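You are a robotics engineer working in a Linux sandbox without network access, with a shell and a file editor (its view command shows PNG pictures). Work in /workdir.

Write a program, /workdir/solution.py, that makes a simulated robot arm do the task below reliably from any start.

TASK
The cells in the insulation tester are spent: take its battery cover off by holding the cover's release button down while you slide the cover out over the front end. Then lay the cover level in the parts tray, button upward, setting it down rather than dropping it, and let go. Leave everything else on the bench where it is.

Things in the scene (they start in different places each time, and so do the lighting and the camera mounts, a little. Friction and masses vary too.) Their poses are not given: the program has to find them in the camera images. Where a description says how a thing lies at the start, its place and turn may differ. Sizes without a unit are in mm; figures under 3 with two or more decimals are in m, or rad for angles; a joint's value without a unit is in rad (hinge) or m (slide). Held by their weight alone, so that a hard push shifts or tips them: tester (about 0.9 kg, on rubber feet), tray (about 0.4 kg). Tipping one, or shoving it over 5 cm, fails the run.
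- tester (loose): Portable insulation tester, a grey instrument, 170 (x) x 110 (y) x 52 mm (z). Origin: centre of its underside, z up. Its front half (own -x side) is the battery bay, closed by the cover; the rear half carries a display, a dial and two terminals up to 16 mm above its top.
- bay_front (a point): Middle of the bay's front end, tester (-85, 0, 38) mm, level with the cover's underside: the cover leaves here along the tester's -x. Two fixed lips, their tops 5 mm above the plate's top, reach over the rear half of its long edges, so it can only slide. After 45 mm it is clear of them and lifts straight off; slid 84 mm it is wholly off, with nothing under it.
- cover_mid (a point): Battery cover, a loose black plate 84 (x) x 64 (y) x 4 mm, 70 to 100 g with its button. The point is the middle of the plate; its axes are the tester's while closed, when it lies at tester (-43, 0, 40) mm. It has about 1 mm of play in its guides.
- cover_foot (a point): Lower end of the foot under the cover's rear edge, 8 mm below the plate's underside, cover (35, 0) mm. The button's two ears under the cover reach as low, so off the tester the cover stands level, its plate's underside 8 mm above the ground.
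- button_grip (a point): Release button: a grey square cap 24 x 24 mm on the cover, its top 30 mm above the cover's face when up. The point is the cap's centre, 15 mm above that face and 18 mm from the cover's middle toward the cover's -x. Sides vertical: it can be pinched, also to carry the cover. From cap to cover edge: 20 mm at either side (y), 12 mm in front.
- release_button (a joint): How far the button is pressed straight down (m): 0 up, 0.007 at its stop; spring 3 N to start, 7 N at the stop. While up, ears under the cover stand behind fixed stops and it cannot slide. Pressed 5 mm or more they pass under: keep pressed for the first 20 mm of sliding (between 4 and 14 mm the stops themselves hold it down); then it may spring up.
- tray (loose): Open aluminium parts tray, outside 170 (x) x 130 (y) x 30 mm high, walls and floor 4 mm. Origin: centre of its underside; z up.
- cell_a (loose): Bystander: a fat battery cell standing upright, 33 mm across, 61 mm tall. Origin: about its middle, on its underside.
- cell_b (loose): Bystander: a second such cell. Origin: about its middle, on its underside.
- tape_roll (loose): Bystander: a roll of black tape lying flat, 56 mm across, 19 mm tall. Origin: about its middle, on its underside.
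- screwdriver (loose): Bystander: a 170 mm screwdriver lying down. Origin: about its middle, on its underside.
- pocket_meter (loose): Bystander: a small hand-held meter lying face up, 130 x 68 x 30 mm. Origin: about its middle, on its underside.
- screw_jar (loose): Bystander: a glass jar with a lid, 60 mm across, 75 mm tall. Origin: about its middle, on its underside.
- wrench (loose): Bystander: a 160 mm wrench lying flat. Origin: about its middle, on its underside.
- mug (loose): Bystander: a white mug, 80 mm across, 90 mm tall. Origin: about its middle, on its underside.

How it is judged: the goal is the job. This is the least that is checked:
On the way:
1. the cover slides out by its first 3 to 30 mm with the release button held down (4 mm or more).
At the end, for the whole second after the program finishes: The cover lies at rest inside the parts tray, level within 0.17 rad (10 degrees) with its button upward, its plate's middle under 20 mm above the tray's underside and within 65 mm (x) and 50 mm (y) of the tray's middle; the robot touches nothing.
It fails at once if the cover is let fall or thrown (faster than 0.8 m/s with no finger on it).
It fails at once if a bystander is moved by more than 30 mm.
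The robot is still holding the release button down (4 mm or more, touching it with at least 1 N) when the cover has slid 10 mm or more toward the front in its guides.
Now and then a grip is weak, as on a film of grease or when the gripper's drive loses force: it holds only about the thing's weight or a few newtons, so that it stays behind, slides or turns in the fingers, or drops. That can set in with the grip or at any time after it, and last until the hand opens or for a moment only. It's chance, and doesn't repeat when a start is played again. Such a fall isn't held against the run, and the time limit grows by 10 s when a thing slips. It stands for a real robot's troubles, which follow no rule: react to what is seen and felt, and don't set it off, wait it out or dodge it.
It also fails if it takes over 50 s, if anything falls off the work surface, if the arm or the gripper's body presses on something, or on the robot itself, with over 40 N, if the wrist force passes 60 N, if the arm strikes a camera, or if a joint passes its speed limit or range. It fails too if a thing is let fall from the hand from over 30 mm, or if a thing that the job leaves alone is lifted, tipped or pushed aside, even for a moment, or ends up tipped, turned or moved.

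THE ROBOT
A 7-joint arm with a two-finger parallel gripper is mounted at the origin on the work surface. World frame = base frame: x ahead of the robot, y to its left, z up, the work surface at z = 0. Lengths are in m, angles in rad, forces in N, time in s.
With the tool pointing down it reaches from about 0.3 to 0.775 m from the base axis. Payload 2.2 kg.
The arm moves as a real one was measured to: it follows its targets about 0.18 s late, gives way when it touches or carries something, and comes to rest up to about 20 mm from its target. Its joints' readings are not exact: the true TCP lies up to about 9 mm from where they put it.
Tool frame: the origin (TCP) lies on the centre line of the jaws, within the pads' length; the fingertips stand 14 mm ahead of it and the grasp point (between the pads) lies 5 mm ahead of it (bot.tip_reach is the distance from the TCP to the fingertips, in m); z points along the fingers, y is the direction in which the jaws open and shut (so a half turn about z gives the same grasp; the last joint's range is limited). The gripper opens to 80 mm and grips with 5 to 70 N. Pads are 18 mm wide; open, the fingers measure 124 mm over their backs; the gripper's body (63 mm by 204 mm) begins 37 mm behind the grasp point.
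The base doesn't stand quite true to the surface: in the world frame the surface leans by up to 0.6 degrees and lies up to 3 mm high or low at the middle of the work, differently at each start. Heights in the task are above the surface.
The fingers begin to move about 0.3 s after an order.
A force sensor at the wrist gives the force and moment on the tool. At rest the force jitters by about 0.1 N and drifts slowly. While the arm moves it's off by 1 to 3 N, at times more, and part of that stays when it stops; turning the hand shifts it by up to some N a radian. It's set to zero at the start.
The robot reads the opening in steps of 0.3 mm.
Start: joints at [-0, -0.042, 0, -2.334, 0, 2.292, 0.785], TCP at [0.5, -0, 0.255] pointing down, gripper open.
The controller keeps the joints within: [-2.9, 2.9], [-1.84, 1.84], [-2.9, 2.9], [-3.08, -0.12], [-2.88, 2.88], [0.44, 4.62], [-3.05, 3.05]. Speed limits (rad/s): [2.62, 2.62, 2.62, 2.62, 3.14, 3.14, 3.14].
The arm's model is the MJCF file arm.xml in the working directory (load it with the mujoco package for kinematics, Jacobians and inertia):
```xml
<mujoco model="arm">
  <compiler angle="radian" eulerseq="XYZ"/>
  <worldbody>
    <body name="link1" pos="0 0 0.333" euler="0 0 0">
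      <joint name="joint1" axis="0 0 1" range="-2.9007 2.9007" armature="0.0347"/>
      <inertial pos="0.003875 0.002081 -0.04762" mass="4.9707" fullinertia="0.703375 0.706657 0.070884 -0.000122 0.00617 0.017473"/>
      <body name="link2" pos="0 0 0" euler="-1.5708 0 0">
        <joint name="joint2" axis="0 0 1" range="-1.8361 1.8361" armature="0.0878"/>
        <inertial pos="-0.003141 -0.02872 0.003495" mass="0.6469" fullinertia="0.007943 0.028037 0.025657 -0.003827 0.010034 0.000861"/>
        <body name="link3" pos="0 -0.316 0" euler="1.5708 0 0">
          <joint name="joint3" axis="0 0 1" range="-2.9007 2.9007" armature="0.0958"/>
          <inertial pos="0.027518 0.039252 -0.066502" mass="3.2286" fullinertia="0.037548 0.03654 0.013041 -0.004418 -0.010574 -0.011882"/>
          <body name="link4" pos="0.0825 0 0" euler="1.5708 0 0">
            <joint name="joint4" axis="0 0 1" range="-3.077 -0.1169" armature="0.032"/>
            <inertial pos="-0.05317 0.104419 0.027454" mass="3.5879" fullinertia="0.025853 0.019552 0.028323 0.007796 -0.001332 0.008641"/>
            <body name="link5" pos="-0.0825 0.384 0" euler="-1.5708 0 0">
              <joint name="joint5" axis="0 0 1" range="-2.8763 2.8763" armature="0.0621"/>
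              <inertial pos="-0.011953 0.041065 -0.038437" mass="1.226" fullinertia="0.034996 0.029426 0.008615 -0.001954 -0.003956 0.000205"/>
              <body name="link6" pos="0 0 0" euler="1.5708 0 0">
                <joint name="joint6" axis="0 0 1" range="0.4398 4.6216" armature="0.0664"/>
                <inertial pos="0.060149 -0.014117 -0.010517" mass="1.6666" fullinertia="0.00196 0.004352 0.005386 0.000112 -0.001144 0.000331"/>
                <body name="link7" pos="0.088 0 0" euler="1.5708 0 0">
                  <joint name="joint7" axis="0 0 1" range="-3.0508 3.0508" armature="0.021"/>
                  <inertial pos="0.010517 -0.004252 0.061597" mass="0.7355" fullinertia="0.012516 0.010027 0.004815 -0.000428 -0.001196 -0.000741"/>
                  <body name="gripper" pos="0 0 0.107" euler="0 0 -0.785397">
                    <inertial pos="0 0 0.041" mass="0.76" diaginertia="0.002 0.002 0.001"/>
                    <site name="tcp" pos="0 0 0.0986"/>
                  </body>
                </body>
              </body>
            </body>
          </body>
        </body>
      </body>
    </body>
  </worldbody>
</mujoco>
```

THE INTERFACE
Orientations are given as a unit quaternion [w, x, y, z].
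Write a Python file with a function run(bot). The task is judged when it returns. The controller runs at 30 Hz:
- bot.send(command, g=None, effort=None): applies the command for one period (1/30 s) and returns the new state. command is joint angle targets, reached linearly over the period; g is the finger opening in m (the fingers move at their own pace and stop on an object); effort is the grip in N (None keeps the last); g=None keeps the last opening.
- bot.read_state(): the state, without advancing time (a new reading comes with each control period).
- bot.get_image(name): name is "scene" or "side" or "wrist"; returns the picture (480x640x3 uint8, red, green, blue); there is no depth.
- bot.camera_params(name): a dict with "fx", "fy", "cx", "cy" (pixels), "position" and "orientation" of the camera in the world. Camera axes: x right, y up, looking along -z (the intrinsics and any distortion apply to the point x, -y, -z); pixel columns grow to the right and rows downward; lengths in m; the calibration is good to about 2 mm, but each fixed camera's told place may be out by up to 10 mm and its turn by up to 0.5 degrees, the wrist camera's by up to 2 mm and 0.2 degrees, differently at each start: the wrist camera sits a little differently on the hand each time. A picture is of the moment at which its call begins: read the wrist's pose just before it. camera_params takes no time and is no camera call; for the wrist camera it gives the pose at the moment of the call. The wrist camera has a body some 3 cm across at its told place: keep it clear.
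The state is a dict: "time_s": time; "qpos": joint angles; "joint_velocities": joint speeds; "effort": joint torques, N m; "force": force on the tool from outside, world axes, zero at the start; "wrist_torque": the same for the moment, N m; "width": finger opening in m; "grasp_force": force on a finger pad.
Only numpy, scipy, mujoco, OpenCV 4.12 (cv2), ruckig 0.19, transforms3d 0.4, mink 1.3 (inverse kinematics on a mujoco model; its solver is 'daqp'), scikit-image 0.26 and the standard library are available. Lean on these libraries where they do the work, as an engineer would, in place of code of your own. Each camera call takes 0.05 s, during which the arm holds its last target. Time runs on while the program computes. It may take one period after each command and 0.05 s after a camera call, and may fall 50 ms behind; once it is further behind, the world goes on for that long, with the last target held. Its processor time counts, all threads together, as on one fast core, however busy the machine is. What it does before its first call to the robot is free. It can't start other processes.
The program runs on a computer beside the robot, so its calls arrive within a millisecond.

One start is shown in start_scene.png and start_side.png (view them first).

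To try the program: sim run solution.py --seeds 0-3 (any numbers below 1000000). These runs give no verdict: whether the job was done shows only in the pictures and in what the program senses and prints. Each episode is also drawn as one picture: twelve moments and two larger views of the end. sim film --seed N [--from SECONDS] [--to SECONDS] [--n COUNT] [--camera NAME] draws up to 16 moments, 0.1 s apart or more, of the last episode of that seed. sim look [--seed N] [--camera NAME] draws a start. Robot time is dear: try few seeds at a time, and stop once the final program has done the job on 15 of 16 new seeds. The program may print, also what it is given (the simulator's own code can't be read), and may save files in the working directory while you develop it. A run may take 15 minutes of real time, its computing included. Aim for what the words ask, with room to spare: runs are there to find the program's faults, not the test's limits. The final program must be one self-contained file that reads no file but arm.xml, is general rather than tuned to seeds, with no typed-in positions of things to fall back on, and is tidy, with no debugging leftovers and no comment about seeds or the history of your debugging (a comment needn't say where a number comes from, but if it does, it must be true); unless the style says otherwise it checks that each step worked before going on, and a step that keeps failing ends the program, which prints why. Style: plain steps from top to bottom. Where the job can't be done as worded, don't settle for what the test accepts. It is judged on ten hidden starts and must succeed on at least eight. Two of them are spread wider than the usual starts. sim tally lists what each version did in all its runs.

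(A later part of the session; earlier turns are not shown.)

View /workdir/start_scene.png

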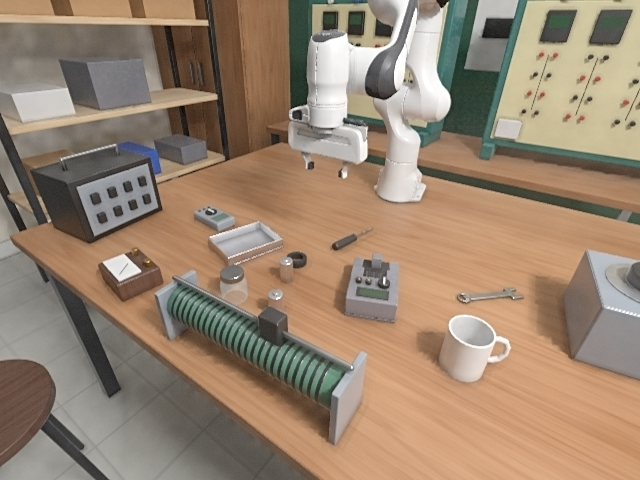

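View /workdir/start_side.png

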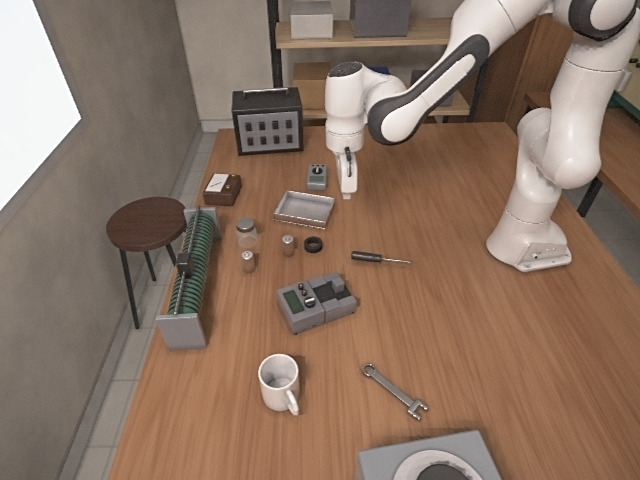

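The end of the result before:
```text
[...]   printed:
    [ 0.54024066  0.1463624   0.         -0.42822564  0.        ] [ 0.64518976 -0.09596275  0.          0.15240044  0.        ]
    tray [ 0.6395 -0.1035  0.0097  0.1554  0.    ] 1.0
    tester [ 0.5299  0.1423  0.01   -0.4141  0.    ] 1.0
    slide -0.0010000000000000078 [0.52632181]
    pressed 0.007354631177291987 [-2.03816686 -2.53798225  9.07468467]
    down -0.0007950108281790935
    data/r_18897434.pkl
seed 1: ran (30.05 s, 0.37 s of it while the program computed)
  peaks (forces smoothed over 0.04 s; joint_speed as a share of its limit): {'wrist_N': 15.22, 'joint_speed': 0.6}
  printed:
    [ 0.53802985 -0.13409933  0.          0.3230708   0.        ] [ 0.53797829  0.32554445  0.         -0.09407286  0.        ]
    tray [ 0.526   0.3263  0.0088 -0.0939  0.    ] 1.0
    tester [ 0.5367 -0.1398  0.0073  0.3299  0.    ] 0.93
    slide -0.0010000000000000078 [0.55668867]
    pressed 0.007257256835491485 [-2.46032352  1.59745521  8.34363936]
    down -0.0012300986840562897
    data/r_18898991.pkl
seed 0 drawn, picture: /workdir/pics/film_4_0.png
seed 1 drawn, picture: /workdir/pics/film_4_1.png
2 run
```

```bash
cd /workdir; python -c "import matplotlib; print(matplotlib.__version__)"; cat > show.py <<'E'
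import sys,pickle,cv2,numpy as np
from scipy.spatial.transform import Rotation as Rot
def montage(ims,n=3):
    ims=list(ims)
    while len(ims)%n: ims.append(ims[0]*0)
    return np.vstack([np.hstack(ims[k:k+n]) for k in range(0,len(ims),n)])
if __name__=='__main__':
    sh,log=pickle.load(open(sys.argv[1],'rb'))
    cv2.imwrite('m.png',montage(s[3][...,::-1] for s in sh))
    t0,t1,k=(float(a) for a in sys.argv[2:5]) if len(sys.argv)>2 else (0,0,1)
    np.set_printoptions(precision=1,suppress=True,linewidth=200,floatmode='fixed',sign=' ')
    for q,s,tg,trim,fz,pose,names in log[::int(k)]:
        if t0<=s['time_s']<=t1:
            R=Rot.from_euler('z',tg[3]).as_matrix()
            print('%.2f'%s['time_s'],'p',pose[:3]@R*1e3,'e',np.r_[(pose-tg)[:3]@R,(pose-tg)[3:]]*1e3,'tr',trim[:3]@R*1e3,'F',(s['force']-fz)@R,'w %.1f g %.0f'%(s['width']*1e3,s['grasp_force']),'/'.join(n for n in names[1:3]))
E
python show.py data/r_18897434.pkl 0 30 5
```

View /workdir/m.png

View /workdir/pics/film_4_1.png

```text
0.03 p [ 499.5    0.0  252.9] e [-0.0  0.0 -0.0 -0.0  0.1] tr [ 0.0  0.0  0.0] F [ 0.1 -0.0 -0.0] w 80.6 g 0 move/look
0.20 p [ 499.5    0.0  252.7] e [-0.0  0.0 -9.8  0.0 13.4] tr [ 0.0 -0.0  0.0] F [-0.3  0.0 -0.3] w 80.6 g 0 move/look
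0.37 p [ 499.6    0.0  253.3] e [ -0.0  -0.0 -49.2   0.0  66.7] tr [ 0.0  0.0  0.9] F [-0.4  0.5 -1.2] w 80.6 g 0 move/look
0.53 p [ 504.3    0.0  273.4] e [  4.6   0.0 -92.9   0.0 113.5] tr [-0.9  0.0  6.5] F [ 0.1  0.6 -3.6] w 80.6 g 0 move/look
0.70 p [ 509.9    0.0  333.4] e [ 10.0   0.0 -99.5   0.0 119.0] tr [-4.4  0.0 15.1] F [-0.4 -0.1 -0.6] w 80.6 g 0 move/look
0.87 p [ 506.4    0.0  416.0] e [  6.4   0.0 -74.2  -0.0  95.7] tr [-8.1  0.0 19.5] F [-0.2 -0.6  0.3] w 80.6 g 0 move/look
1.03 p [ 496.4    0.0  489.9] e [ -3.6   0.0 -27.2   0.0  38.0] tr [-8.4 -0.0 17.6] F [-0.4  0.6  2.8] w 80.6 g 0 move/look
1.20 p [ 489.8    0.0  528.5] e [-10.2   0.0   8.5   0.0 -11.4] tr [-5.0 -0.0 12.2] F [-0.4  0.5  1.6] w 80.6 g 0 move/look
1.37 p [ 490.6    0.0  531.3] e [ -9.4   0.0  11.3   0.0 -15.4] tr [-0.8 -0.0  6.8] F [-0.4  0.7  0.1] w 80.6 g 0 wait/settle
1.53 p [ 493.5    0.0  523.8] e [-6.5  0.0  3.8  0.0 -0.3] tr [ 2.4 -0.0  3.9] F [-0.3  0.3 -0.1] w 80.6 g 0 settle/look
1.70 p [ 496.1    0.0  517.1] e [-3.9  0.0 -2.9  0.0 13.3] tr [ 4.4 -0.0  4.1] F [ 0.0  0.0 -0.4] w 80.6 g 0 settle/look
2.34 p [499.0  -0.1 517.9] e [-1.1  0.1 -1.7 -0.2  9.9] tr [ 5.5 -0.0  5.7] F [-0.0  0.2 -0.2] w 80.6 g 0 move/look
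2.51 p [499.2  -3.8 518.0] e [-4.6  5.3 12.9 -7.6  6.2] tr [ 5.9 -0.1  6.5] F [-0.4 -0.0 -0.2] w 80.6 g 0 move/look
2.67 p [502.7 -16.4 514.6] e [-11.9  21.4  55.8 -31.8  -7.3] tr [ 5.9 -0.7  6.2] F [-0.3  1.0  1.6] w 80.6 g 0 move/look
2.84 p [512.8 -45.0 484.4] e [-15.3  34.1  91.1 -46.4 -21.6] tr [ 5.1 -2.8  1.9] F [-0.4  0.6  1.9] w 80.6 g 0 move/look
3.01 p [525.3 -87.8 419.3] e [-14.3  34.4  92.7 -47.3 -22.6] tr [ 3.7 -5.1 -4.1] F [-1.5 -1.3  0.5] w 80.6 g 0 move/look
3.17 p [ 533.9 -134.0  342.4] e [-14.3  29.4  78.3 -45.2 -15.9] tr [ 2.6 -5.9 -6.8] F [-0.4 -0.4 -1.3] w 80.6 g 0 move/look
3.34 p [ 540.1 -170.0  271.7] e [-12.3  17.8  44.3 -31.4  -5.5] tr [ 2.9 -5.7 -6.2] F [ 0.1 -1.5 -1.7] w 80.6 g 0 move/look
3.51 p [ 543.5 -188.9  220.0] e [ -9.7   3.9  -0.0 -12.2  10.5] tr [ 5.4 -5.4 -2.7] F [ 0.2 -0.4 -2.6] w 80.6 g 0 move/look
3.67 p [ 549.8 -194.7  204.0] e [ -3.3  -1.9 -16.0  -1.7  16.6] tr [ 7.7 -4.8  3.7] F [-0.3 -0.2 -1.2] w 80.6 g 0 wait/settle
3.84 p [ 556.7 -197.1  211.3] e [ 3.6 -4.3 -8.7  0.9  0.8] tr [ 7.4 -3.4  8.8] F [ 0.2 -0.1  0.3] w 80.6 g 0 settle/look
4.01 p [ 559.9 -198.2  217.4] e [  6.7  -5.4  -2.6   2.2 -10.3] tr [ 4.9 -1.2 10.7] F [-0.2  0.4 -0.0] w 80.6 g 0 settle/look
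4.17 p [ 559.8 -197.8  220.5] e [  6.6  -5.0   0.5   2.9 -11.4] tr [  2.1   0.9  11.0] F [-0.2 -0.0  0.1] w 80.6 g 0 settle/look
4.34 p [ 559.2 -196.7  221.9] e [ 6.0 -3.9  1.9  4.0 -8.3] tr [-0.5  2.8 10.4] F [-0.3  0.0 -0.3] w 80.6 g 0 settle/look
4.51 p [ 558.7 -195.5  222.1] e [ 5.5 -2.7  2.1  4.6 -5.3] tr [-2.9  4.1  9.5] F [-0.0 -0.1 -0.1] w 80.6 g 0 settle/look
4.67 p [ 557.2 -194.3  221.2] e [ 4.0 -1.5  1.2  4.0 -2.6] tr [-4.9  4.9  8.8] F [-0.2 -0.1 -0.2] w 80.6 g 0 settle/look
4.84 p [ 555.0 -193.3  220.1] e [ 1.8 -0.5  0.1  3.2  0.3] tr [-6.0  5.3  8.6] F [-0.2  0.1  0.0] w 80.6 g 0 settle/look
5.06 p [ 553.5 -191.2  219.9] e [ 0.0 -1.0  0.1  5.0  1.0] tr [-6.3  5.3  8.6] F [-0.2  0.0 -0.1] w 80.6 g 0 move/look
5.22 p [ 560.6 -166.2  220.0] e [  2.9 -21.1   2.4  49.3 -13.5] tr [-6.3  4.8  8.6] F [ 0.1 -1.0  0.2] w 80.6 g 0 move/look
5.39 p [572.7 -90.5 217.9] e [ 17.3 -60.4   6.1 136.0 -43.0] tr [-6.6  4.3  8.7] F [-0.3 -1.7 -0.5] w 80.6 g 0 move/look
5.56 p [ 564.7   33.5  212.6] e [ 38.9 -78.1   8.1 187.9 -55.5] tr [-8.6  4.5  8.9] F [ 0.7 -1.1  1.2] w 80.6 g 0 move/look
5.72 p [ 518.5  175.9  204.7] e [ 50.1 -66.2   7.4 204.4 -62.1] tr [-12.0   3.1   9.3] F [ 1.3 -0.5  0.8] w 80.6 g 0 move/look
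5.89 p [ 447.5  288.7  197.3] e [ 37.9 -40.3   5.4 165.9 -45.3] tr [-13.0  -1.4  10.0] F [ 0.8 -0.4  1.1] w 80.6 g 0 move/look
6.06 p [ 388.1  348.7  191.1] e [  1.5  -7.9   1.0  75.7 -18.6] tr [-9.1 -6.4 10.5] F [-1.4  2.4 -0.2] w 80.6 g 0 move/look
6.22 p [ 370.8  360.3  187.6] e [-14.9   2.8  -2.4   8.5   2.6] tr [-1.9 -9.6 11.5] F [-0.7  0.1 -0.1] w 80.6 g 0 wait/settle
6.39 p [ 380.6  350.4  189.2] e [ -5.1  -7.1  -0.8 -23.7   4.3] tr [ 2.1 -8.5 12.2] F [ 0.8 -0.8 -0.1] w 80.6 g 0 wait/settle
6.56 p [ 386.9  346.9  191.7] e [  1.2 -10.6   1.7 -34.8   1.3] tr [ 2.3 -4.3 11.9] F [ 0.4 -0.8 -0.2] w 80.6 g 0 settle/look
6.72 p [ 386.1  350.6  193.8] e [  0.4  -6.9   3.8 -27.3  -0.4] tr [ 1.9 -0.7 10.6] F [ 0.6  0.2  0.1] w 80.6 g 0 settle/look
6.94 p [ 384.4  354.1  195.1] e [ -1.3  -3.3   5.1 -17.1  -2.3] tr [ 2.2  1.3  8.7] F [ 0.2  0.2  0.1] w 80.6 g 0 move/pinch
7.11 p [ 384.6  354.2  195.0] e [  0.9  -1.7  14.5 -15.7 -14.4] tr [ 2.9  2.5  6.6] F [ 0.1  0.1  0.3] w 80.6 g 0 move/pinch
7.28 p [ 385.2  351.4  189.5] e [  8.8   1.3  42.6 -19.7 -47.6] tr [ 3.6  3.6  4.7] F [ 0.5 -0.1  0.8] w 74.3 g 0 move/pinch
7.44 p [ 382.2  347.6  166.4] e [ 12.7   2.9  51.4 -18.7 -57.5] tr [ 3.5  4.5  0.9] F [-0.4  0.8  0.5] w 58.2 g 0 move/pinch
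7.61 p [ 375.2  346.3  128.1] e [  7.3   2.9  20.5 -10.1 -23.3] tr [ 2.1  4.2 -3.8] F [ 0.0 -0.1 -1.5] w 46.7 g 0 move/pinch
7.78 p [ 370.6  344.7  100.4] e [ 2.8  1.3 -7.2 -3.8  1.7] tr [ 0.7  3.5 -3.4] F [ 0.0  0.1 -1.4] w 46.1 g 0 wait/settle
7.94 p [ 370.1  344.8   95.5] e [  2.2   1.3 -12.1  -1.3   7.0] tr [-0.2  3.0  1.4] F [ 0.2  0.0 -0.0] w 46.1 g 0 settle/pinch
8.11 p [ 370.8  345.9   97.9] e [ 2.9  2.5 -9.7 -0.1  5.7] tr [-1.3  2.2  5.9] F [ 0.4  0.0 -0.0] w 46.1 g 0 settle/pinch
8.28 p [ 371.9  347.2  102.4] e [ 4.0  3.8 -5.2  0.4  0.8] tr [-2.8  0.8  8.9] F [ 0.5  0.1 -0.0] w 46.1 g 0 settle/pinch
8.44 p [ 371.3  346.7  106.3] e [ 3.4  3.3 -1.3  0.4 -2.4] tr [-4.4 -0.7 10.0] F [ 0.1 -0.2  0.0] w 46.1 g 0 settle/pinch
8.61 p [ 369.5  345.1  108.2] e [ 1.6  1.7  0.6  0.4 -2.7] tr [-5.4 -1.7 10.1] F [ 0.4 -0.2 -0.3] w 46.1 g 0 settle/pinch
8.78 p [ 367.9  343.6  108.6] e [ 0.0  0.2  1.1  0.3 -1.6] tr [-5.6 -2.0  9.7] F [ 0.3  0.3 -0.2] w 46.1 g 0 move/pinch
8.94 p [ 367.1  342.9  108.3] e [-0.8 -0.5  7.2  0.2 -0.4] tr [-5.4 -1.9  9.3] F [-0.1  0.1 -0.1] w 46.1 g 0 move/pinch
9.11 p [ 365.9  341.8  107.1] e [-2.0 -1.7 16.0  0.2  1.8] tr [-4.8 -1.4  8.5] F [-0.2 -0.1  0.1] w 46.1 g 0 move/pinch
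9.28 p [ 364.5  340.5  102.8] e [-3.4 -3.0 21.4  0.4  0.5] tr [-3.6 -0.4  5.2] F [-0.1  0.1  0.7] w 46.1 g 0 move/pinch
9.44 p [ 364.0  340.0   91.9] e [-3.9 -3.5 12.3  0.4 -0.5] tr [-2.1  1.0  1.2] F [-0.3  0.3  0.5] w 46.1 g 0 wait/settle
9.61 p [ 362.8  338.8   80.4] e [-5.1 -4.6  0.8  0.5  1.3] tr [-0.1  2.7 -0.6] F [ 0.4  0.0  0.0] w 46.1 g 0 wait/settle
9.78 p [ 362.8  338.7   76.2] e [-5.1 -4.7 -3.4  0.4  2.4] tr [ 2.1  4.7  0.3] F [-0.1 -0.1 -0.3] w 46.1 g 0 settle/pinch
9.94 p [ 365.3  341.1   77.6] e [-2.6 -2.4 -2.0  0.5 -1.6] tr [ 3.6  6.1  1.5] F [-0.2  0.3 -0.2] w 46.1 g 0 settle/pinch
10.11 p [ 367.6  343.2   79.5] e [-0.3 -0.2 -0.1  0.5 -6.0] tr [ 4.0  6.5  1.8] F [ 0.2 -0.1  0.3] w 46.1 g 0 wait/pinch
10.28 p [ 368.6  344.2   80.0] e [ 0.8  0.8  0.4  0.4 -7.7] tr [ 4.0  6.5  1.8] F [ 0.3 -0.3  0.1] w 46.1 g 0 wait/pinch
10.44 p [ 368.9  344.5   79.7] e [ 1.0  1.0  0.1  0.4 -7.6] tr [ 4.0  6.5  1.8] F [ 0.1 -0.0  0.2] w 42.6 g 0 wait/pinch
10.61 p [ 369.1  344.7   79.3] e [ 1.3  1.3 -0.3  0.5 -7.4] tr [ 4.0  6.5  1.8] F [ 1.0 -2.5  1.8] w 27.1 g 1 wait/pinch
10.78 p [ 369.2  344.3   79.3] e [ 1.4  0.9 -0.3 -0.1 -5.0] tr [ 4.0  6.5  1.8] F [ 0.1 -1.2  0.9] w 23.6 g 45 wait/pinch
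10.94 p [ 369.3  344.4   79.4] e [ 1.4  0.9 -0.2 -0.1 -3.6] tr [ 4.0  6.5  1.8] F [ 0.5 -1.0  0.4] w 23.6 g 45 wait/pinch
11.16 p [ 369.3  344.4   79.5] e [ 0.0  0.0  0.1 -0.0 -2.1] tr [ 2.6  5.6 -0.0] F [ 0.2 -1.0  0.5] w 23.6 g 45 press_and_slide/run
11.32 p [ 369.3  344.4   79.3] e [ 0.0  0.0 -0.1 -0.0 -1.6] tr [ 2.6  5.6 -3.4] F [-0.5 -1.6  2.6] w 23.6 g 45 press_and_slide/run
11.49 p [ 369.3  344.4   78.9] e [ 0.0  0.0 -0.5 -0.0 -1.2] tr [ 2.6  5.6 -6.5] F [-0.3 -1.2  2.9] w 23.6 g 45 press_and_slide/run
11.66 p [ 369.3  344.4   77.3] e [ 0.0  0.0 -2.1 -0.0  0.5] tr [ 2.6  5.6 -9.4] F [-0.5 -1.2  4.3] w 23.6 g 45 press_and_slide/run
11.82 p [ 369.3  344.4   75.7] e [ 0.1  0.1 -3.7 -0.0  2.2] tr [  2.6   5.6 -11.7] F [-0.8 -1.2  5.1] w 23.6 g 45 press_and_slide/run
11.99 p [ 369.4  344.5   74.6] e [ 0.1  0.1 -4.8 -0.0  3.3] tr [  2.6   5.6 -13.6] F [-0.6 -1.1  5.5] w 23.6 g 45 press_and_slide/run
12.16 p [ 369.4  344.5   73.8] e [ 0.1  0.1 -5.7  0.0  4.2] tr [  2.5   5.6 -15.4] F [-0.7 -1.1  5.8] w 23.6 g 45 press_and_slide/run
12.32 p [ 369.4  344.5   73.0] e [ 0.1  0.1 -6.4  0.0  4.9] tr [  2.5   5.6 -16.9] F [-1.0 -1.2  6.4] w 23.6 g 45 press_and_slide/run
12.49 p [ 369.4  344.5   72.2] e [ 0.1  0.1 -7.2  0.0  4.8] tr [  2.4   5.6 -18.2] F [-1.9 -2.3  9.1] w 23.6 g 45 press_and_slide/run
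12.66 p [ 369.4  344.5   72.1] e [ 0.2  0.1 -7.4  0.0  4.6] tr [  2.4   5.6 -18.4] F [-2.0 -2.6  9.3] w 23.6 g 45 move/press_and_slide
12.82 p [ 369.4  344.5   72.1] e [ 2.1  0.2 -7.3  0.1  4.5] tr [  2.3   5.6 -18.3] F [-2.2 -3.1  9.1] w 23.6 g 45 move/press_and_slide
12.99 p [ 369.4  344.6   72.1] e [ 6.2  0.2 -7.3  0.2  4.4] tr [  2.0   5.6 -18.2] F [-1.4 -4.3  9.2] w 23.6 g 45 move/press_and_slide
13.16 p [ 369.3  344.7   72.0] e [10.7  0.3 -7.4  0.4  3.7] tr [  0.5   5.6 -18.1] F [-0.6 -6.2 12.6] w 23.6 g 45 move/press_and_slide
13.32 p [ 369.0  344.7   71.9] e [15.0  0.3 -7.5  0.7  0.5] tr [ -2.7   5.6 -16.1] F [ 2.5 -7.2 12.8] w 23.6 g 45 move/press_and_slide
13.49 p [ 368.6  344.6   71.9] e [19.2  0.2 -7.5  1.4 -5.3] tr [ -7.8   5.6 -14.4] F [ 5.0 -6.4 11.4] w 23.6 g 45 move/press_and_slide
13.66 p [ 364.1  344.5   71.9] e [19.2  0.1 -7.5  7.0 -6.6] tr [-13.7   5.6 -13.3] F [ 5.3 -6.8 10.8] w 23.6 g 45 move/press_and_slide
13.82 p [ 353.9  344.5   71.9] e [13.5  0.1 -7.5  7.4 -3.4] tr [-18.1   5.6 -12.4] F [ 4.4 -7.4 10.2] w 23.6 g 45 move/press_and_slide
13.99 p [ 342.8  344.4   71.9] e [ 5.8  0.1 -7.6  6.6 -0.5] tr [-19.8   5.6 -11.8] F [ 3.7 -6.9 10.3] w 23.6 g 45 move/press_and_slide
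14.16 p [ 334.7  344.4   71.8] e [-1.6 -0.0 -7.6  5.9  1.0] tr [-19.3   5.6 -11.4] F [ 3.4 -6.1  8.9] w 23.6 g 45 move/press_and_slide
14.32 p [ 332.2  344.3   71.8] e [-4.1 -0.0 -7.6  4.8  0.7] tr [-17.7   5.6 -11.6] F [ 3.5 -6.0  8.7] w 23.6 g 45 press_and_slide/run
14.49 p [ 332.2  344.3   71.8] e [-4.1 -0.1 -7.6  4.7  0.6] tr [-16.0   5.6 -11.7] F [ 3.1 -5.7  8.8] w 23.6 g 45 press_and_slide/run
14.71 p [ 332.2  344.3   71.8] e [ 0.0 -0.0 -2.5  4.6  0.6] tr [-11.6   5.6  -4.2] F [ 2.9 -5.6  8.8] w 23.6 g 45 move/press_and_slide
14.88 p [ 332.3  344.4   72.0] e [ 0.1  0.1 -7.4  3.9  0.3] tr [-11.6   5.6  -4.1] F [ 2.4 -6.2  6.5] w 23.6 g 45 move/press_and_slide
15.04 p [ 332.3  344.4   73.0] e [ 0.1  0.1 -6.5  3.0 -0.7] tr [-11.6   5.6  -2.1] F [ 2.3 -6.1  6.0] w 23.6 g 45 wait/press_and_slide
15.21 p [ 332.3  344.4   74.3] e [ 0.1  0.1 -5.2  2.4 -2.1] tr [-11.7   5.6   0.2] F [ 1.7 -5.4  5.3] w 23.6 g 45 wait/press_and_slide
15.38 p [ 332.3  344.4   75.4] e [ 0.0  0.1 -4.0  2.0 -3.3] tr [-11.7   5.6   2.1] F [ 2.0 -5.3  4.7] w 23.6 g 45 wait/press_and_slide
15.54 p [ 332.2  344.4   76.4] e [ 0.0  0.1 -3.1  1.6 -3.7] tr [-11.7   5.6   3.5] F [ 2.1 -5.1  4.1] w 23.6 g 45 wait/press_and_slide
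15.71 p [ 332.2  344.4   77.3] e [ 0.2  0.1 -2.1  1.2 -3.2] tr [-11.7   5.6   4.6] F [ 2.6 -4.3  3.8] w 23.6 g 45 move/press_and_slide
15.88 p [ 332.1  344.4   78.1] e [ 3.8  0.1 -1.3  1.0 -2.6] tr [-11.7   5.6   5.2] F [ 2.6 -4.5  3.4] w 23.6 g 45 move/press_and_slide
16.04 p [ 330.6  344.8   78.4] e [ 9.3  0.5 -1.1  0.2 -1.1] tr [-11.9   5.6   5.7] F [ 3.1 -4.5  3.3] w 23.6 g 45 move/press_and_slide
16.21 p [ 324.6  345.7   78.3] e [10.6  1.3 -1.1 -1.0  1.3] tr [-12.6   5.6   6.2] F [ 2.8 -4.7  3.0] w 23.6 g 45 move/press_and_slide
16.38 p [ 316.0  346.1   78.7] e [ 7.7  1.8 -0.7 -1.6  4.4] tr [-13.1   5.6   6.5] F [ 2.3 -4.7  2.9] w 23.6 g 45 move/press_and_slide
16.54 p [ 308.0  346.2   79.4] e [ 0.8  1.8 -0.0 -1.0  7.1] tr [-12.9   5.6   6.7] F [ 1.8 -3.8  2.6] w 23.6 g 45 move/press_and_slide
16.71 p [ 304.0  346.0   79.7] e [-3.3  1.7  0.3  1.2  8.5] tr [-11.9   5.6   6.5] F [ 1.5 -3.1  2.2] w 23.6 g 45 wait/press_and_slide
16.88 p [ 303.6  346.0   79.7] e [-3.6  1.7  0.3  1.7  8.6] tr [-10.4   5.6   6.4] F [ 1.4 -3.2  2.2] w 23.6 g 45 wait/press_and_slide
17.09 p [ 303.6  346.0   79.7] e [-3.6  1.7  0.1  1.7  7.9] tr [-8.9  5.4  6.3] F [ 1.0 -3.7  2.7] w 23.6 g 45 move/run
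17.26 p [ 303.6  346.0   79.6] e [-3.6  1.7 -6.0  1.7  6.7] tr [-7.4  4.7  6.2] F [ 0.8 -3.8  2.3] w 23.6 g 45 move/run
17.43 p [ 303.8  346.2   80.7] e [ -3.4   1.9 -23.4   1.5   5.2] tr [-6.0  3.9  6.6] F [-0.1 -2.6 -2.1] w 23.6 g 45 move/run
17.59 p [ 304.9  347.6   88.2] e [ -2.3   3.3 -37.7   1.7  -0.3] tr [-4.8  2.9 10.0] F [-0.2  0.3 -2.2] w 23.6 g 45 move/run
17.76 p [ 307.1  350.3  111.2] e [ -0.1   6.0 -27.1   1.7  -5.6] tr [-4.4  0.8 15.0] F [ 0.0 -0.3 -1.3] w 23.6 g 45 move/run
17.93 p [ 307.5  351.2  137.5] e [ 0.3  6.9 -2.5  1.8 -7.2] tr [-4.5 -2.0 16.9] F [ 0.2  0.5  0.4] w 23.6 g 45 move/run
18.09 p [ 306.4  349.4  149.7] e [-0.8  5.1  9.7  1.0 -8.0] tr [-4.4 -4.5 14.0] F [ 0.0 -0.2  0.1] w 23.6 g 45 wait/run
18.31 p [ 304.6  345.2  148.0] e [-2.6  0.9  8.0 -2.2 -3.4] tr [-3.7 -5.7 10.2] F [ 0.4 -0.4 -0.9] w 23.6 g 45 move/run
18.48 p [ 297.4  346.3  145.2] e [-9.2 -0.5  5.2 11.3  1.8] tr [-2.0 -4.7  7.8] F [ 0.2 -0.1 -0.9] w 23.6 g 45 move/run
18.64 p [ 274.3  364.6  144.9] e [-29.8   6.5   4.9  75.8   2.3] tr [-0.2 -3.1  5.7] F [-1.0  0.8 -0.8] w 23.6 g 45 move/run
18.81 p [ 240.1  389.2  143.7] e [-59.0   6.7   3.7 163.5   3.3] tr [ 2.7 -0.4  3.9] F [-1.4  1.5 -0.6] w 23.6 g 45 move/run
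18.98 p [ 209.2  421.8  143.6] e [-79.9  -1.2   3.6 226.7  -2.6] tr [ 5.8  3.8  2.5] F [-0.9 -0.4 -1.5] w 23.6 g 45 move/run
19.14 p [ 189.8  460.5  143.4] e [-81.9 -12.9   3.4 241.7  -7.7] tr [ 7.6  7.9  1.0] F [ 0.7 -0.9 -0.3] w 23.6 g 45 move/run
19.31 p [ 169.1  506.0  142.4] e [-74.9 -24.3   2.4 233.8  -5.5] tr [ 7.4 11.5 -0.2] F [ 0.8 -1.0 -0.8] w 23.6 g 45 move/run
19.48 p [ 155.0  551.4  140.8] e [-57.8 -27.3   0.8 188.7  -2.6] tr [ 6.2 14.0 -0.8] F [ 1.5 -0.3 -1.3] w 23.6 g 45 move/run
19.64 p [ 158.1  589.1  138.4] e [-32.3 -18.2  -1.6 112.2  -0.9] tr [ 5.3 15.3 -0.6] F [ 1.3  1.0 -0.9] w 23.6 g 45 move/run
19.81 p [ 175.5  612.0  135.3] e [-7.8 -3.7 -4.7 32.5 -0.3] tr [  4.2  15.1   0.9] F [ 2.4  0.9 -1.3] w 23.6 g 45 move/run
19.98 p [ 186.9  622.0  133.3] e [  3.7   6.2  -6.2 -10.8  -0.4] tr [  2.6  13.1   3.4] F [ 1.7  0.7 -1.1] w 23.6 g 45 move/run
20.14 p [ 186.9  624.4  133.7] e [  3.7   8.6   2.7 -18.7  -0.2] tr [ 0.9  9.7  6.2] F [ 1.1  0.2 -1.0] w 23.6 g 45 move/run
20.31 p [ 186.2  624.4  133.1] e [  3.0   8.5  21.8 -18.1   0.6] tr [-0.4  6.1  7.7] F [ 0.9  0.7 -0.3] w 23.6 g 45 move/run
20.48 p [ 184.8  621.2  123.2] e [  1.6   5.4  31.5 -17.5   3.7] tr [-1.4  3.2  5.7] F [ 1.1  0.2 -0.1] w 23.6 g 45 move/run
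20.64 p [ 183.5  617.7  101.7] e [  0.3   1.9  17.9 -16.9   3.6] tr [-1.7  1.9  2.4] F [ 1.5  0.5 -1.5] w 23.6 g 45 move/run
20.81 p [ 182.6  615.5   82.0] e [ -0.6  -0.3  -1.3 -16.4   2.6] tr [-1.6  1.7  1.8] F [ 1.2 -0.3 -1.7] w 23.6 g 45 wait/settle
20.98 p [ 182.6  615.6   76.4] e [ -0.6  -0.2  -7.0 -16.2   1.4] tr [-1.3  1.9  4.3] F [ 1.2  0.5 -0.8] w 23.6 g 45 wait/settle
21.14 p [ 182.9  616.6   76.9] e [ -0.3   0.8  -6.4 -16.2  -0.0] tr [-1.1  1.7  7.0] F [ 0.9  0.3 -0.8] w 23.6 g 45 settle/run
21.31 p [ 183.1  617.2   78.1] e [ -0.1   1.4  -5.3 -16.2  -0.8] tr [-1.1  1.2  9.5] F [ 0.9  0.1 -1.1] w 23.6 g 45 settle/run
21.48 p [ 183.3  618.2   80.7] e [  0.2   2.4  -2.7 -14.1  -1.8] tr [-1.1  0.4 11.0] F [ 1.0  0.3 -0.8] w 23.6 g 45 settle/run
21.64 p [ 183.6  619.1   83.0] e [ 0.4  3.3 -0.4 -9.3 -2.8] tr [-1.2 -0.8 11.5] F [ 0.9  0.5 -1.0] w 23.6 g 45 settle/run
21.81 p [ 183.6  619.0   83.8] e [ 0.4  3.2  0.4 -4.9 -3.0] tr [-1.4 -2.2 11.4] F [ 0.9  0.6 -0.9] w 23.6 g 45 settle/run
22.02 p [ 183.2  617.8   83.5] e [ 0.0  2.0  0.8 -1.9 -2.5] tr [-1.5 -3.3 11.3] F [-0.1 -0.1 -0.2] w 23.6 g 45 run/run
22.19 p [ 182.8  616.4   83.0] e [-0.4  0.6  3.6  0.1 -1.8] tr [-1.3 -3.7 11.4] F [-0.1  0.1 -0.2] w 23.6 g 45 run/run
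22.36 p [ 182.4  615.0   81.7] e [-0.8 -0.8  5.7  0.8 -0.9] tr [-1.1 -3.6 11.0] F [-0.3 -0.1 -0.1] w 23.6 g 45 run/run
22.52 p [ 182.0  613.4   80.3] e [-1.2 -2.4  7.6  1.2  0.0] tr [-0.6 -2.8  9.8] F [-0.1 -0.0 -0.1] w 23.6 g 45 run/run
22.69 p [ 181.7  612.5   78.9] e [-1.5 -3.3  9.5  1.5 -0.2] tr [-0.1 -1.6  7.8] F [ 0.1 -0.2  0.2] w 23.6 g 45 run/run
22.86 p [ 181.7  612.3   75.6] e [-1.5 -3.5  9.6  1.6 -0.8] tr [ 0.6 -0.2  5.4] F [-0.2  0.3 -0.1] w 23.6 g 45 run/run
23.02 p [ 181.6  611.9   69.6] e [-1.6 -3.9  7.0  1.6 -1.1] tr [ 1.2  1.4  3.6] F [-0.1 -0.5 -0.2] w 23.6 g 45 run/run
23.19 p [ 181.4  611.3   63.4] e [-1.8 -4.5  4.1  1.7 -1.3] tr [ 2.0  3.2  3.2] F [-0.2 -0.5 -0.4] w 23.6 g 45 run/run
23.36 p [ 181.3  610.8   58.9] e [-1.9 -5.0  3.0  1.7 -1.3] tr [ 2.7  5.2  3.5] F [-0.2 -0.1 -0.2] w 23.6 g 45 run/run
23.52 p [ 181.6  611.6   56.3] e [-1.6 -4.2  3.6  1.7 -1.5] tr [ 3.5  7.1  3.8] F [-0.3 -0.0 -0.2] w 23.6 g 45 run/run
23.69 p [ 182.1  613.5   53.9] e [-1.1 -2.3  4.6  1.8 -1.7] tr [ 4.0  8.4  3.7] F [ 0.1 -0.7  0.1] w 23.6 g 45 run/run
23.86 p [ 182.8  615.8   52.6] e [-0.4 -0.0  6.6  1.8 -2.6] tr [ 4.3  8.8  3.1] F [ 0.0 -0.0  1.7] w 23.6 g 45 run/run
24.02 p [ 183.3  617.5   52.5] e [ 0.3  0.9 -0.0  1.8 -3.4] tr [ 4.5  8.0 -4.4] F [-0.3 -0.8  4.2] w 23.6 g 45 wait/run
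24.19 p [ 183.5  618.1   52.5] e [ 0.5  1.5 -0.1  1.8 -3.6] tr [ 4.5  8.0 -4.4] F [-0.1 -0.8  4.3] w 23.6 g 45 wait/run
24.36 p [ 183.3  617.4   50.0] e [ 0.2  0.8 -2.5  1.9 -2.7] tr [ 4.5  8.0 -4.4] F [-0.1 -0.4  0.9] w 36.3 g 0 wait/run
24.52 p [ 183.0  616.7   45.9] e [ 0.0  0.1 -6.6  1.9 -1.4] tr [ 4.5  8.0 -4.4] F [ 0.0 -0.3  0.8] w 45.5 g 0 wait/run
24.69 p [ 183.1  617.0   45.2] e [ 0.1  0.4 -7.3  1.9 -1.3] tr [ 4.5  8.0 -4.4] F [-0.3 -0.2  0.9] w 46.1 g 0 wait/run
24.86 p [ 183.3  617.4   45.6] e [ 0.2  0.8 -7.3  1.9 -1.6] tr [ 4.5  7.9 -3.2] F [-0.2 -0.1  0.9] w 46.1 g 0 move/run
25.02 p [ 183.3  617.7   45.8] e [  0.3   1.1 -21.6   1.8  -1.8] tr [ 4.4  7.5 -0.4] F [-0.0 -0.2  0.4] w 46.1 g 0 move/run
25.19 p [ 184.4  620.9   50.7] e [  1.4   4.3 -58.8   1.5  -4.3] tr [ 4.0  6.3  3.2] F [ 0.5 -0.3 -0.8] w 46.1 g 0 move/run
25.36 p [ 186.1  625.6   79.6] e [  3.1   9.0 -74.1   0.7  -6.2] tr [  3.0   3.3  10.5] F [ 0.1 -0.9 -0.0] w 46.1 g 0 move/run
25.52 p [ 186.8  627.1  134.8] e [  3.8  10.5 -36.9  -0.1  -4.3] tr [ 1.5 -1.0 17.4] F [ 1.0  0.7  0.9] w 46.1 g 0 move/run
25.69 p [ 185.9  624.7  181.9] e [ 2.9  8.1  9.4 -0.1 -3.6] tr [ 0.1 -4.9 16.5] F [-0.1 -0.9  3.3] w 46.1 g 0 wait/settle
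25.86 p [ 184.5  619.8  191.7] e [ 1.4  3.2 19.1 -0.2 -2.3] tr [-0.8 -7.1  8.9] F [ 0.1  0.4  1.2] w 46.1 g 0 wait/settle
26.02 p [ 182.1  611.8  181.6] e [-0.9 -4.8  9.1 -0.3  4.0] tr [-0.8 -6.5  3.3] F [-0.1 -0.6  0.6] w 46.1 g 0 settle/run
26.19 p [ 181.3  609.0  174.4] e [-1.7 -7.6  1.9 -0.4  6.3] tr [-0.2 -3.5  1.5] F [ 0.1 -0.4  0.3] w 46.1 g 0 settle/run
26.36 p [ 181.6  610.1  171.3] e [-1.4 -6.5 -1.3 -0.3  5.1] tr [ 0.5 -0.6  1.6] F [ 0.3 -0.2  0.6] w 46.1 g 0 settle/run
26.52 p [ 182.0  611.3  170.7] e [-1.0 -5.3 -1.9 -0.3  3.4] tr [ 0.9  1.8  2.4] F [-0.2 -0.2  0.8] w 46.1 g 0 settle/run
Traceback (most recent call last):
  File "<string>", line 1, in <module>
    import matplotlib; print(matplotlib.__version__)
    ^^^^^^^^^^^^^^^^^
ModuleNotFoundError: No module named 'matplotlib'
```

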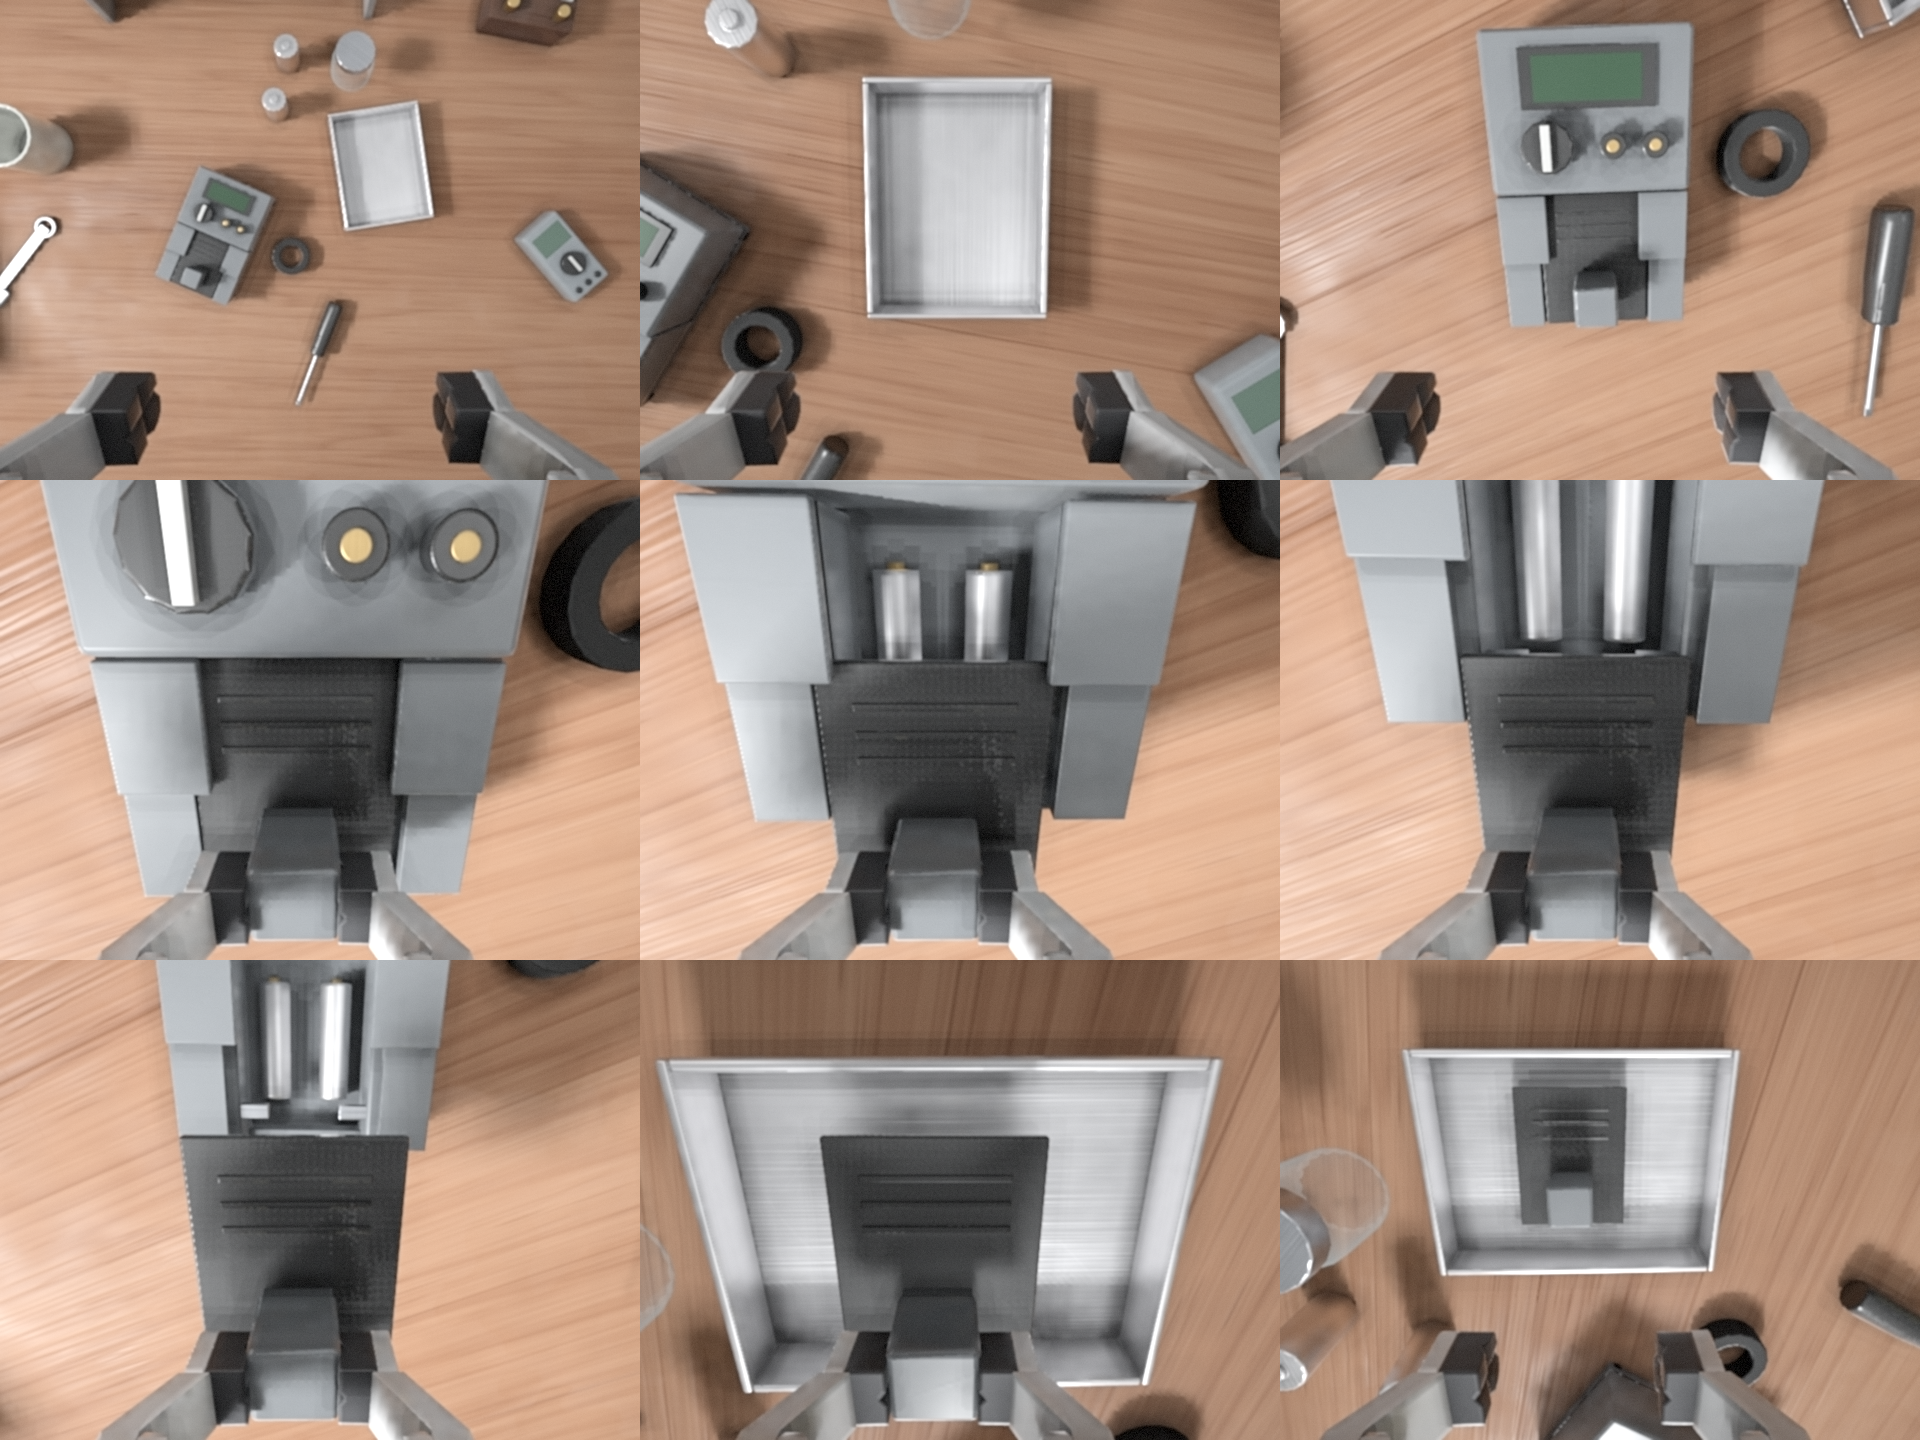

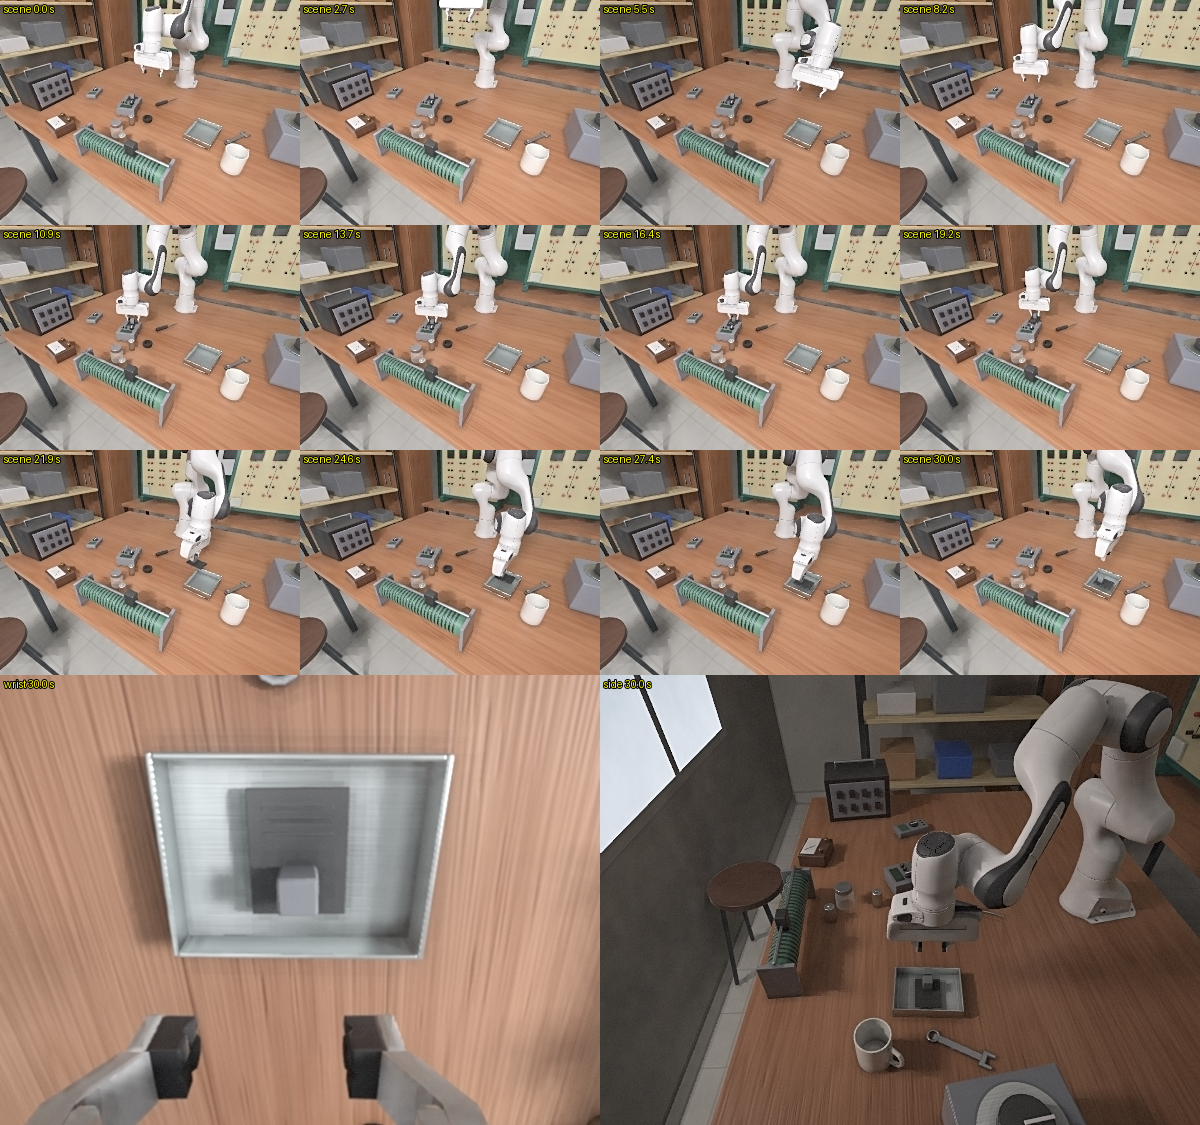

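```bash
cd /workdir; cat > ident.py <<'E'
import pickle,numpy as np,mujoco,glob
np.set_printoptions(precision=2,suppress=True,linewidth=200)
m=mujoco.MjModel.from_xml_path('arm.xml'); d=mujoco.MjData(m)
logs=[pickle.load(open(f,'rb'))[1] for f in sorted(glob.glob('data/*.pkl'))]
for delay in (0,.5,1,1.5,2,3):
    A=[];b=[];A2=[];b2=[]
    for log in logs:
        t=np.array([l[1]['time_s'] for l in log]); C=np.array([l[0] for l in log])
        V=np.array([l[1]['joint_velocities'] for l in log])
        for i in range(5,len(log)-1):
            s=log[i][1]
            if t[i+1]-t[i-4]>5.1/30 or s['width']<.04: continue
            k=int(delay); c=C[i-k]*(1-delay+k)+C[i-k-1]*(delay-k)
            d.qpos[:]=s['qpos']; d.qvel[:]=s['joint_velocities']; mujoco.mj_forward(m,d)
            J=np.zeros((6,7)); mujoco.mj_jacSite(m,d,J[:3],J[3:],0)
            M=np.zeros((7,7)); mujoco.mj_fullM(m,M,d.qM) if hasattr(d,'qM') else mujoco.mj_fullM(m,d,M)
            e=c-d.qpos; v=d.qvel.copy(); a=(V[i+1]-V[i-1])*15
            P=J[:3].T@J[:3]; Q=J[3:].T@J[3:]
            row=np.c_[np.diag(e),P@e,Q@e,-np.diag(v),-P@v,-Q@v,-np.diag(np.tanh(v/.01)),np.eye(7)]
            w=(abs(v)>.02)
            A.append(row[w]); b.append((M@a)[w])
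            A2.append(row); b2.append(s['effort']-d.qfrc_bias)
    for n,(AA,bb) in dict(acc=(A,b),eff=(A2,b2)).items():
        AA=np.vstack(AA);bb=np.concatenate(bb); x=np.linalg.lstsq(AA,bb,rcond=None)[0]
        print(delay,n,'rms %.3f'%np.std(AA@x-bb),'K',x[:9],'D',x[9:18],'f',x[18:25],'o',x[25:])
E
python ident.py
```

```text
Traceback (most recent call last):
  File "/workdir/ident.py", line 16, in <module>
    M=np.zeros((7,7)); mujoco.mj_fullM(m,M,d.qM) if hasattr(d,'qM') else mujoco.mj_fullM(m,d,M)
                       ~~~~~~~~~~~~~~~^^^^^^^^^^
TypeError: mj_fullM(): incompatible function arguments. The following argument types are supported:
    1. (m: mujoco._structs.MjModel, d: mujoco._structs.MjData, dst: typing.Annotated[numpy.typing.NDArray[numpy.float64], "[m, n]", "flags.writeable", "flags.c_contiguous"]) -> None

Invoked with: <mujoco._structs.MjModel object at 0x7f105c4e2230>, array([[0., 0., 0., 0., 0., 0., 0.],
       [0., 0., 0., 0., 0., 0., 0.],
       [0., 0., 0., 0., 0., 0., 0.],
       [0., 0., 0., 0., 0., 0., 0.],
       [0., 0., 0., 0., 0., 0., 0.],
       [0., 0., 0., 0., 0., 0., 0.],
       [0., 0., 0., 0., 0., 0., 0.]]), array([ 1.28,  1.85, -0.02,  1.27, -0.02,  1.16,  1.07, -0.01, -0.84, -0.01,  0.09,  0.02, -0.03, -0.01, -0.03,  0.12, -0.  ,  0.17,  0.  , -0.13,  0.  ,  0.03, -0.  ,  0.  , -0.  , -0.01,  0.  ,
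       -0.01])
```

```bash
cd /workdir; sed -i "s/mujoco.mj_fullM(m,M,d.qM) if hasattr(d,'qM') else //" ident.py; python ident.py
```

```text
0 acc rms 0.284 K [  9.74  21.91  12.13  -0.54  18.88  14.24   0.89 228.62   5.5 ] D [ 0.82  3.69  2.33  0.73  2.44  2.22  0.14 35.21  1.04] f [0.66 0.93 0.4  0.48 0.58 0.34 0.12] o [ 0.1   1.03  0.06 -0.63 -0.04 -0.    0.  ]
0 eff rms 0.293 K [ 16.2   27.36  14.72   7.79  31.52  17.     7.7  226.49   4.03] D [ 1.96  4.83  2.69  2.33  4.26  2.62  1.34 32.2   0.57] f [-0.04 -0.21 -0.25 -0.39 -0.03 -0.2  -0.25] o [-0.24 -0.38  0.02  0.39  0.02 -0.04  0.01]
0.5 acc rms 0.249 K [ 12.68  23.87  15.61   1.64  23.43  17.07   1.28 258.03   7.52] D [ 1.22  4.08  2.78  1.35  2.77  2.38  0.17 35.78  1.36] f [0.67 0.96 0.42 0.56 0.69 0.42 0.17] o [ 0.13  1.16  0.05 -0.71 -0.05  0.01  0.  ]
0.5 eff rms 0.258 K [ 20.38  30.21  19.5    9.91  33.55  19.53   9.02 258.47   4.58] D [ 2.46  5.26  3.3   2.82  4.06  2.71  1.4  33.26  0.66] f [-0.01 -0.15 -0.21 -0.31  0.03 -0.14 -0.2 ] o [-0.22 -0.25  0.    0.3   0.01 -0.04  0.02]
1 acc rms 0.212 K [ 17.2   26.21  21.41   4.93  30.18  20.91   2.17 295.12   9.94] D [ 1.81  4.6   3.52  2.16  3.24  2.58  0.25 36.33  1.69] f [0.69 1.   0.45 0.65 0.85 0.52 0.24] o [ 0.17  1.33  0.04 -0.81 -0.07  0.04  0.  ]
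1 eff rms 0.218 K [ 26.58  33.43  27.32  12.3   35.17  22.5   10.47 298.94   5.11] D [ 3.18  5.79  4.28  3.38  3.77  2.78  1.44 34.39  0.76] f [ 0.02 -0.08 -0.16 -0.22  0.08 -0.07 -0.15] o [-0.19 -0.09 -0.03  0.2   0.01 -0.04  0.02]
1.5 acc rms 0.185 K [ 23.8   29.59  31.99   9.03  40.22  25.2    3.74 334.17  12.16] D [ 2.54  5.23  4.7   3.03  3.85  2.71  0.38 35.7   1.93] f [0.72 1.06 0.51 0.76 1.08 0.63 0.32] o [ 0.23  1.52  0.   -0.92 -0.1   0.06  0.01]
1.5 eff rms 0.190 K [ 35.11  37.39  40.5   14.64  36.15  25.37  11.67 340.86   5.55] D [ 4.01  6.35  5.74  3.88  3.35  2.74  1.39 34.21  0.84] f [ 0.07 -0.   -0.08 -0.12  0.1  -0.   -0.11] o [-0.15  0.08 -0.07  0.1   0.   -0.05  0.03]
2 acc rms 0.188 K [ 35.15  34.36  52.52  14.56  55.86  30.84   6.83 381.77  14.19] D [ 3.74  6.15  6.89  4.14  4.68  2.84  0.6  34.32  2.13] f [0.78 1.14 0.62 0.9  1.44 0.76 0.43] o [ 0.31  1.75 -0.08 -1.05 -0.15  0.1   0.02]
2 eff rms 0.187 K [ 47.47  41.92  61.25  16.89  36.55  28.37  12.65 391.12   6.03] D [ 5.12  7.04  7.87  4.41  2.87  2.61  1.27 33.34  0.97] f [ 0.13  0.08  0.01 -0.02  0.11  0.06 -0.07] o [-0.1   0.28 -0.15 -0.02  0.   -0.05  0.03]
3 acc rms 0.375 K [ 37.21  39.68  36.    14.59  59.9   46.48  17.5  513.7   19.01] D [ 2.78  6.63  3.54  4.1   3.17  2.98  1.13 32.13  2.23] f [0.75 1.28 0.56 1.09 1.52 1.1  0.76] o [ 0.39  2.27  0.01 -1.39 -0.15  0.22  0.05]
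3 eff rms 0.326 K [ 49.02  46.21  40.71  12.5   35.79  33.01  12.83 512.38   7.7 ] D [ 3.62  6.96  4.03  3.68  1.71  2.03  0.84 30.87  1.07] f [ 0.07  0.19 -0.14  0.09  0.1   0.18 -0.04] o [-0.08  0.69 -0.07 -0.3   0.01 -0.09  0.03]
```

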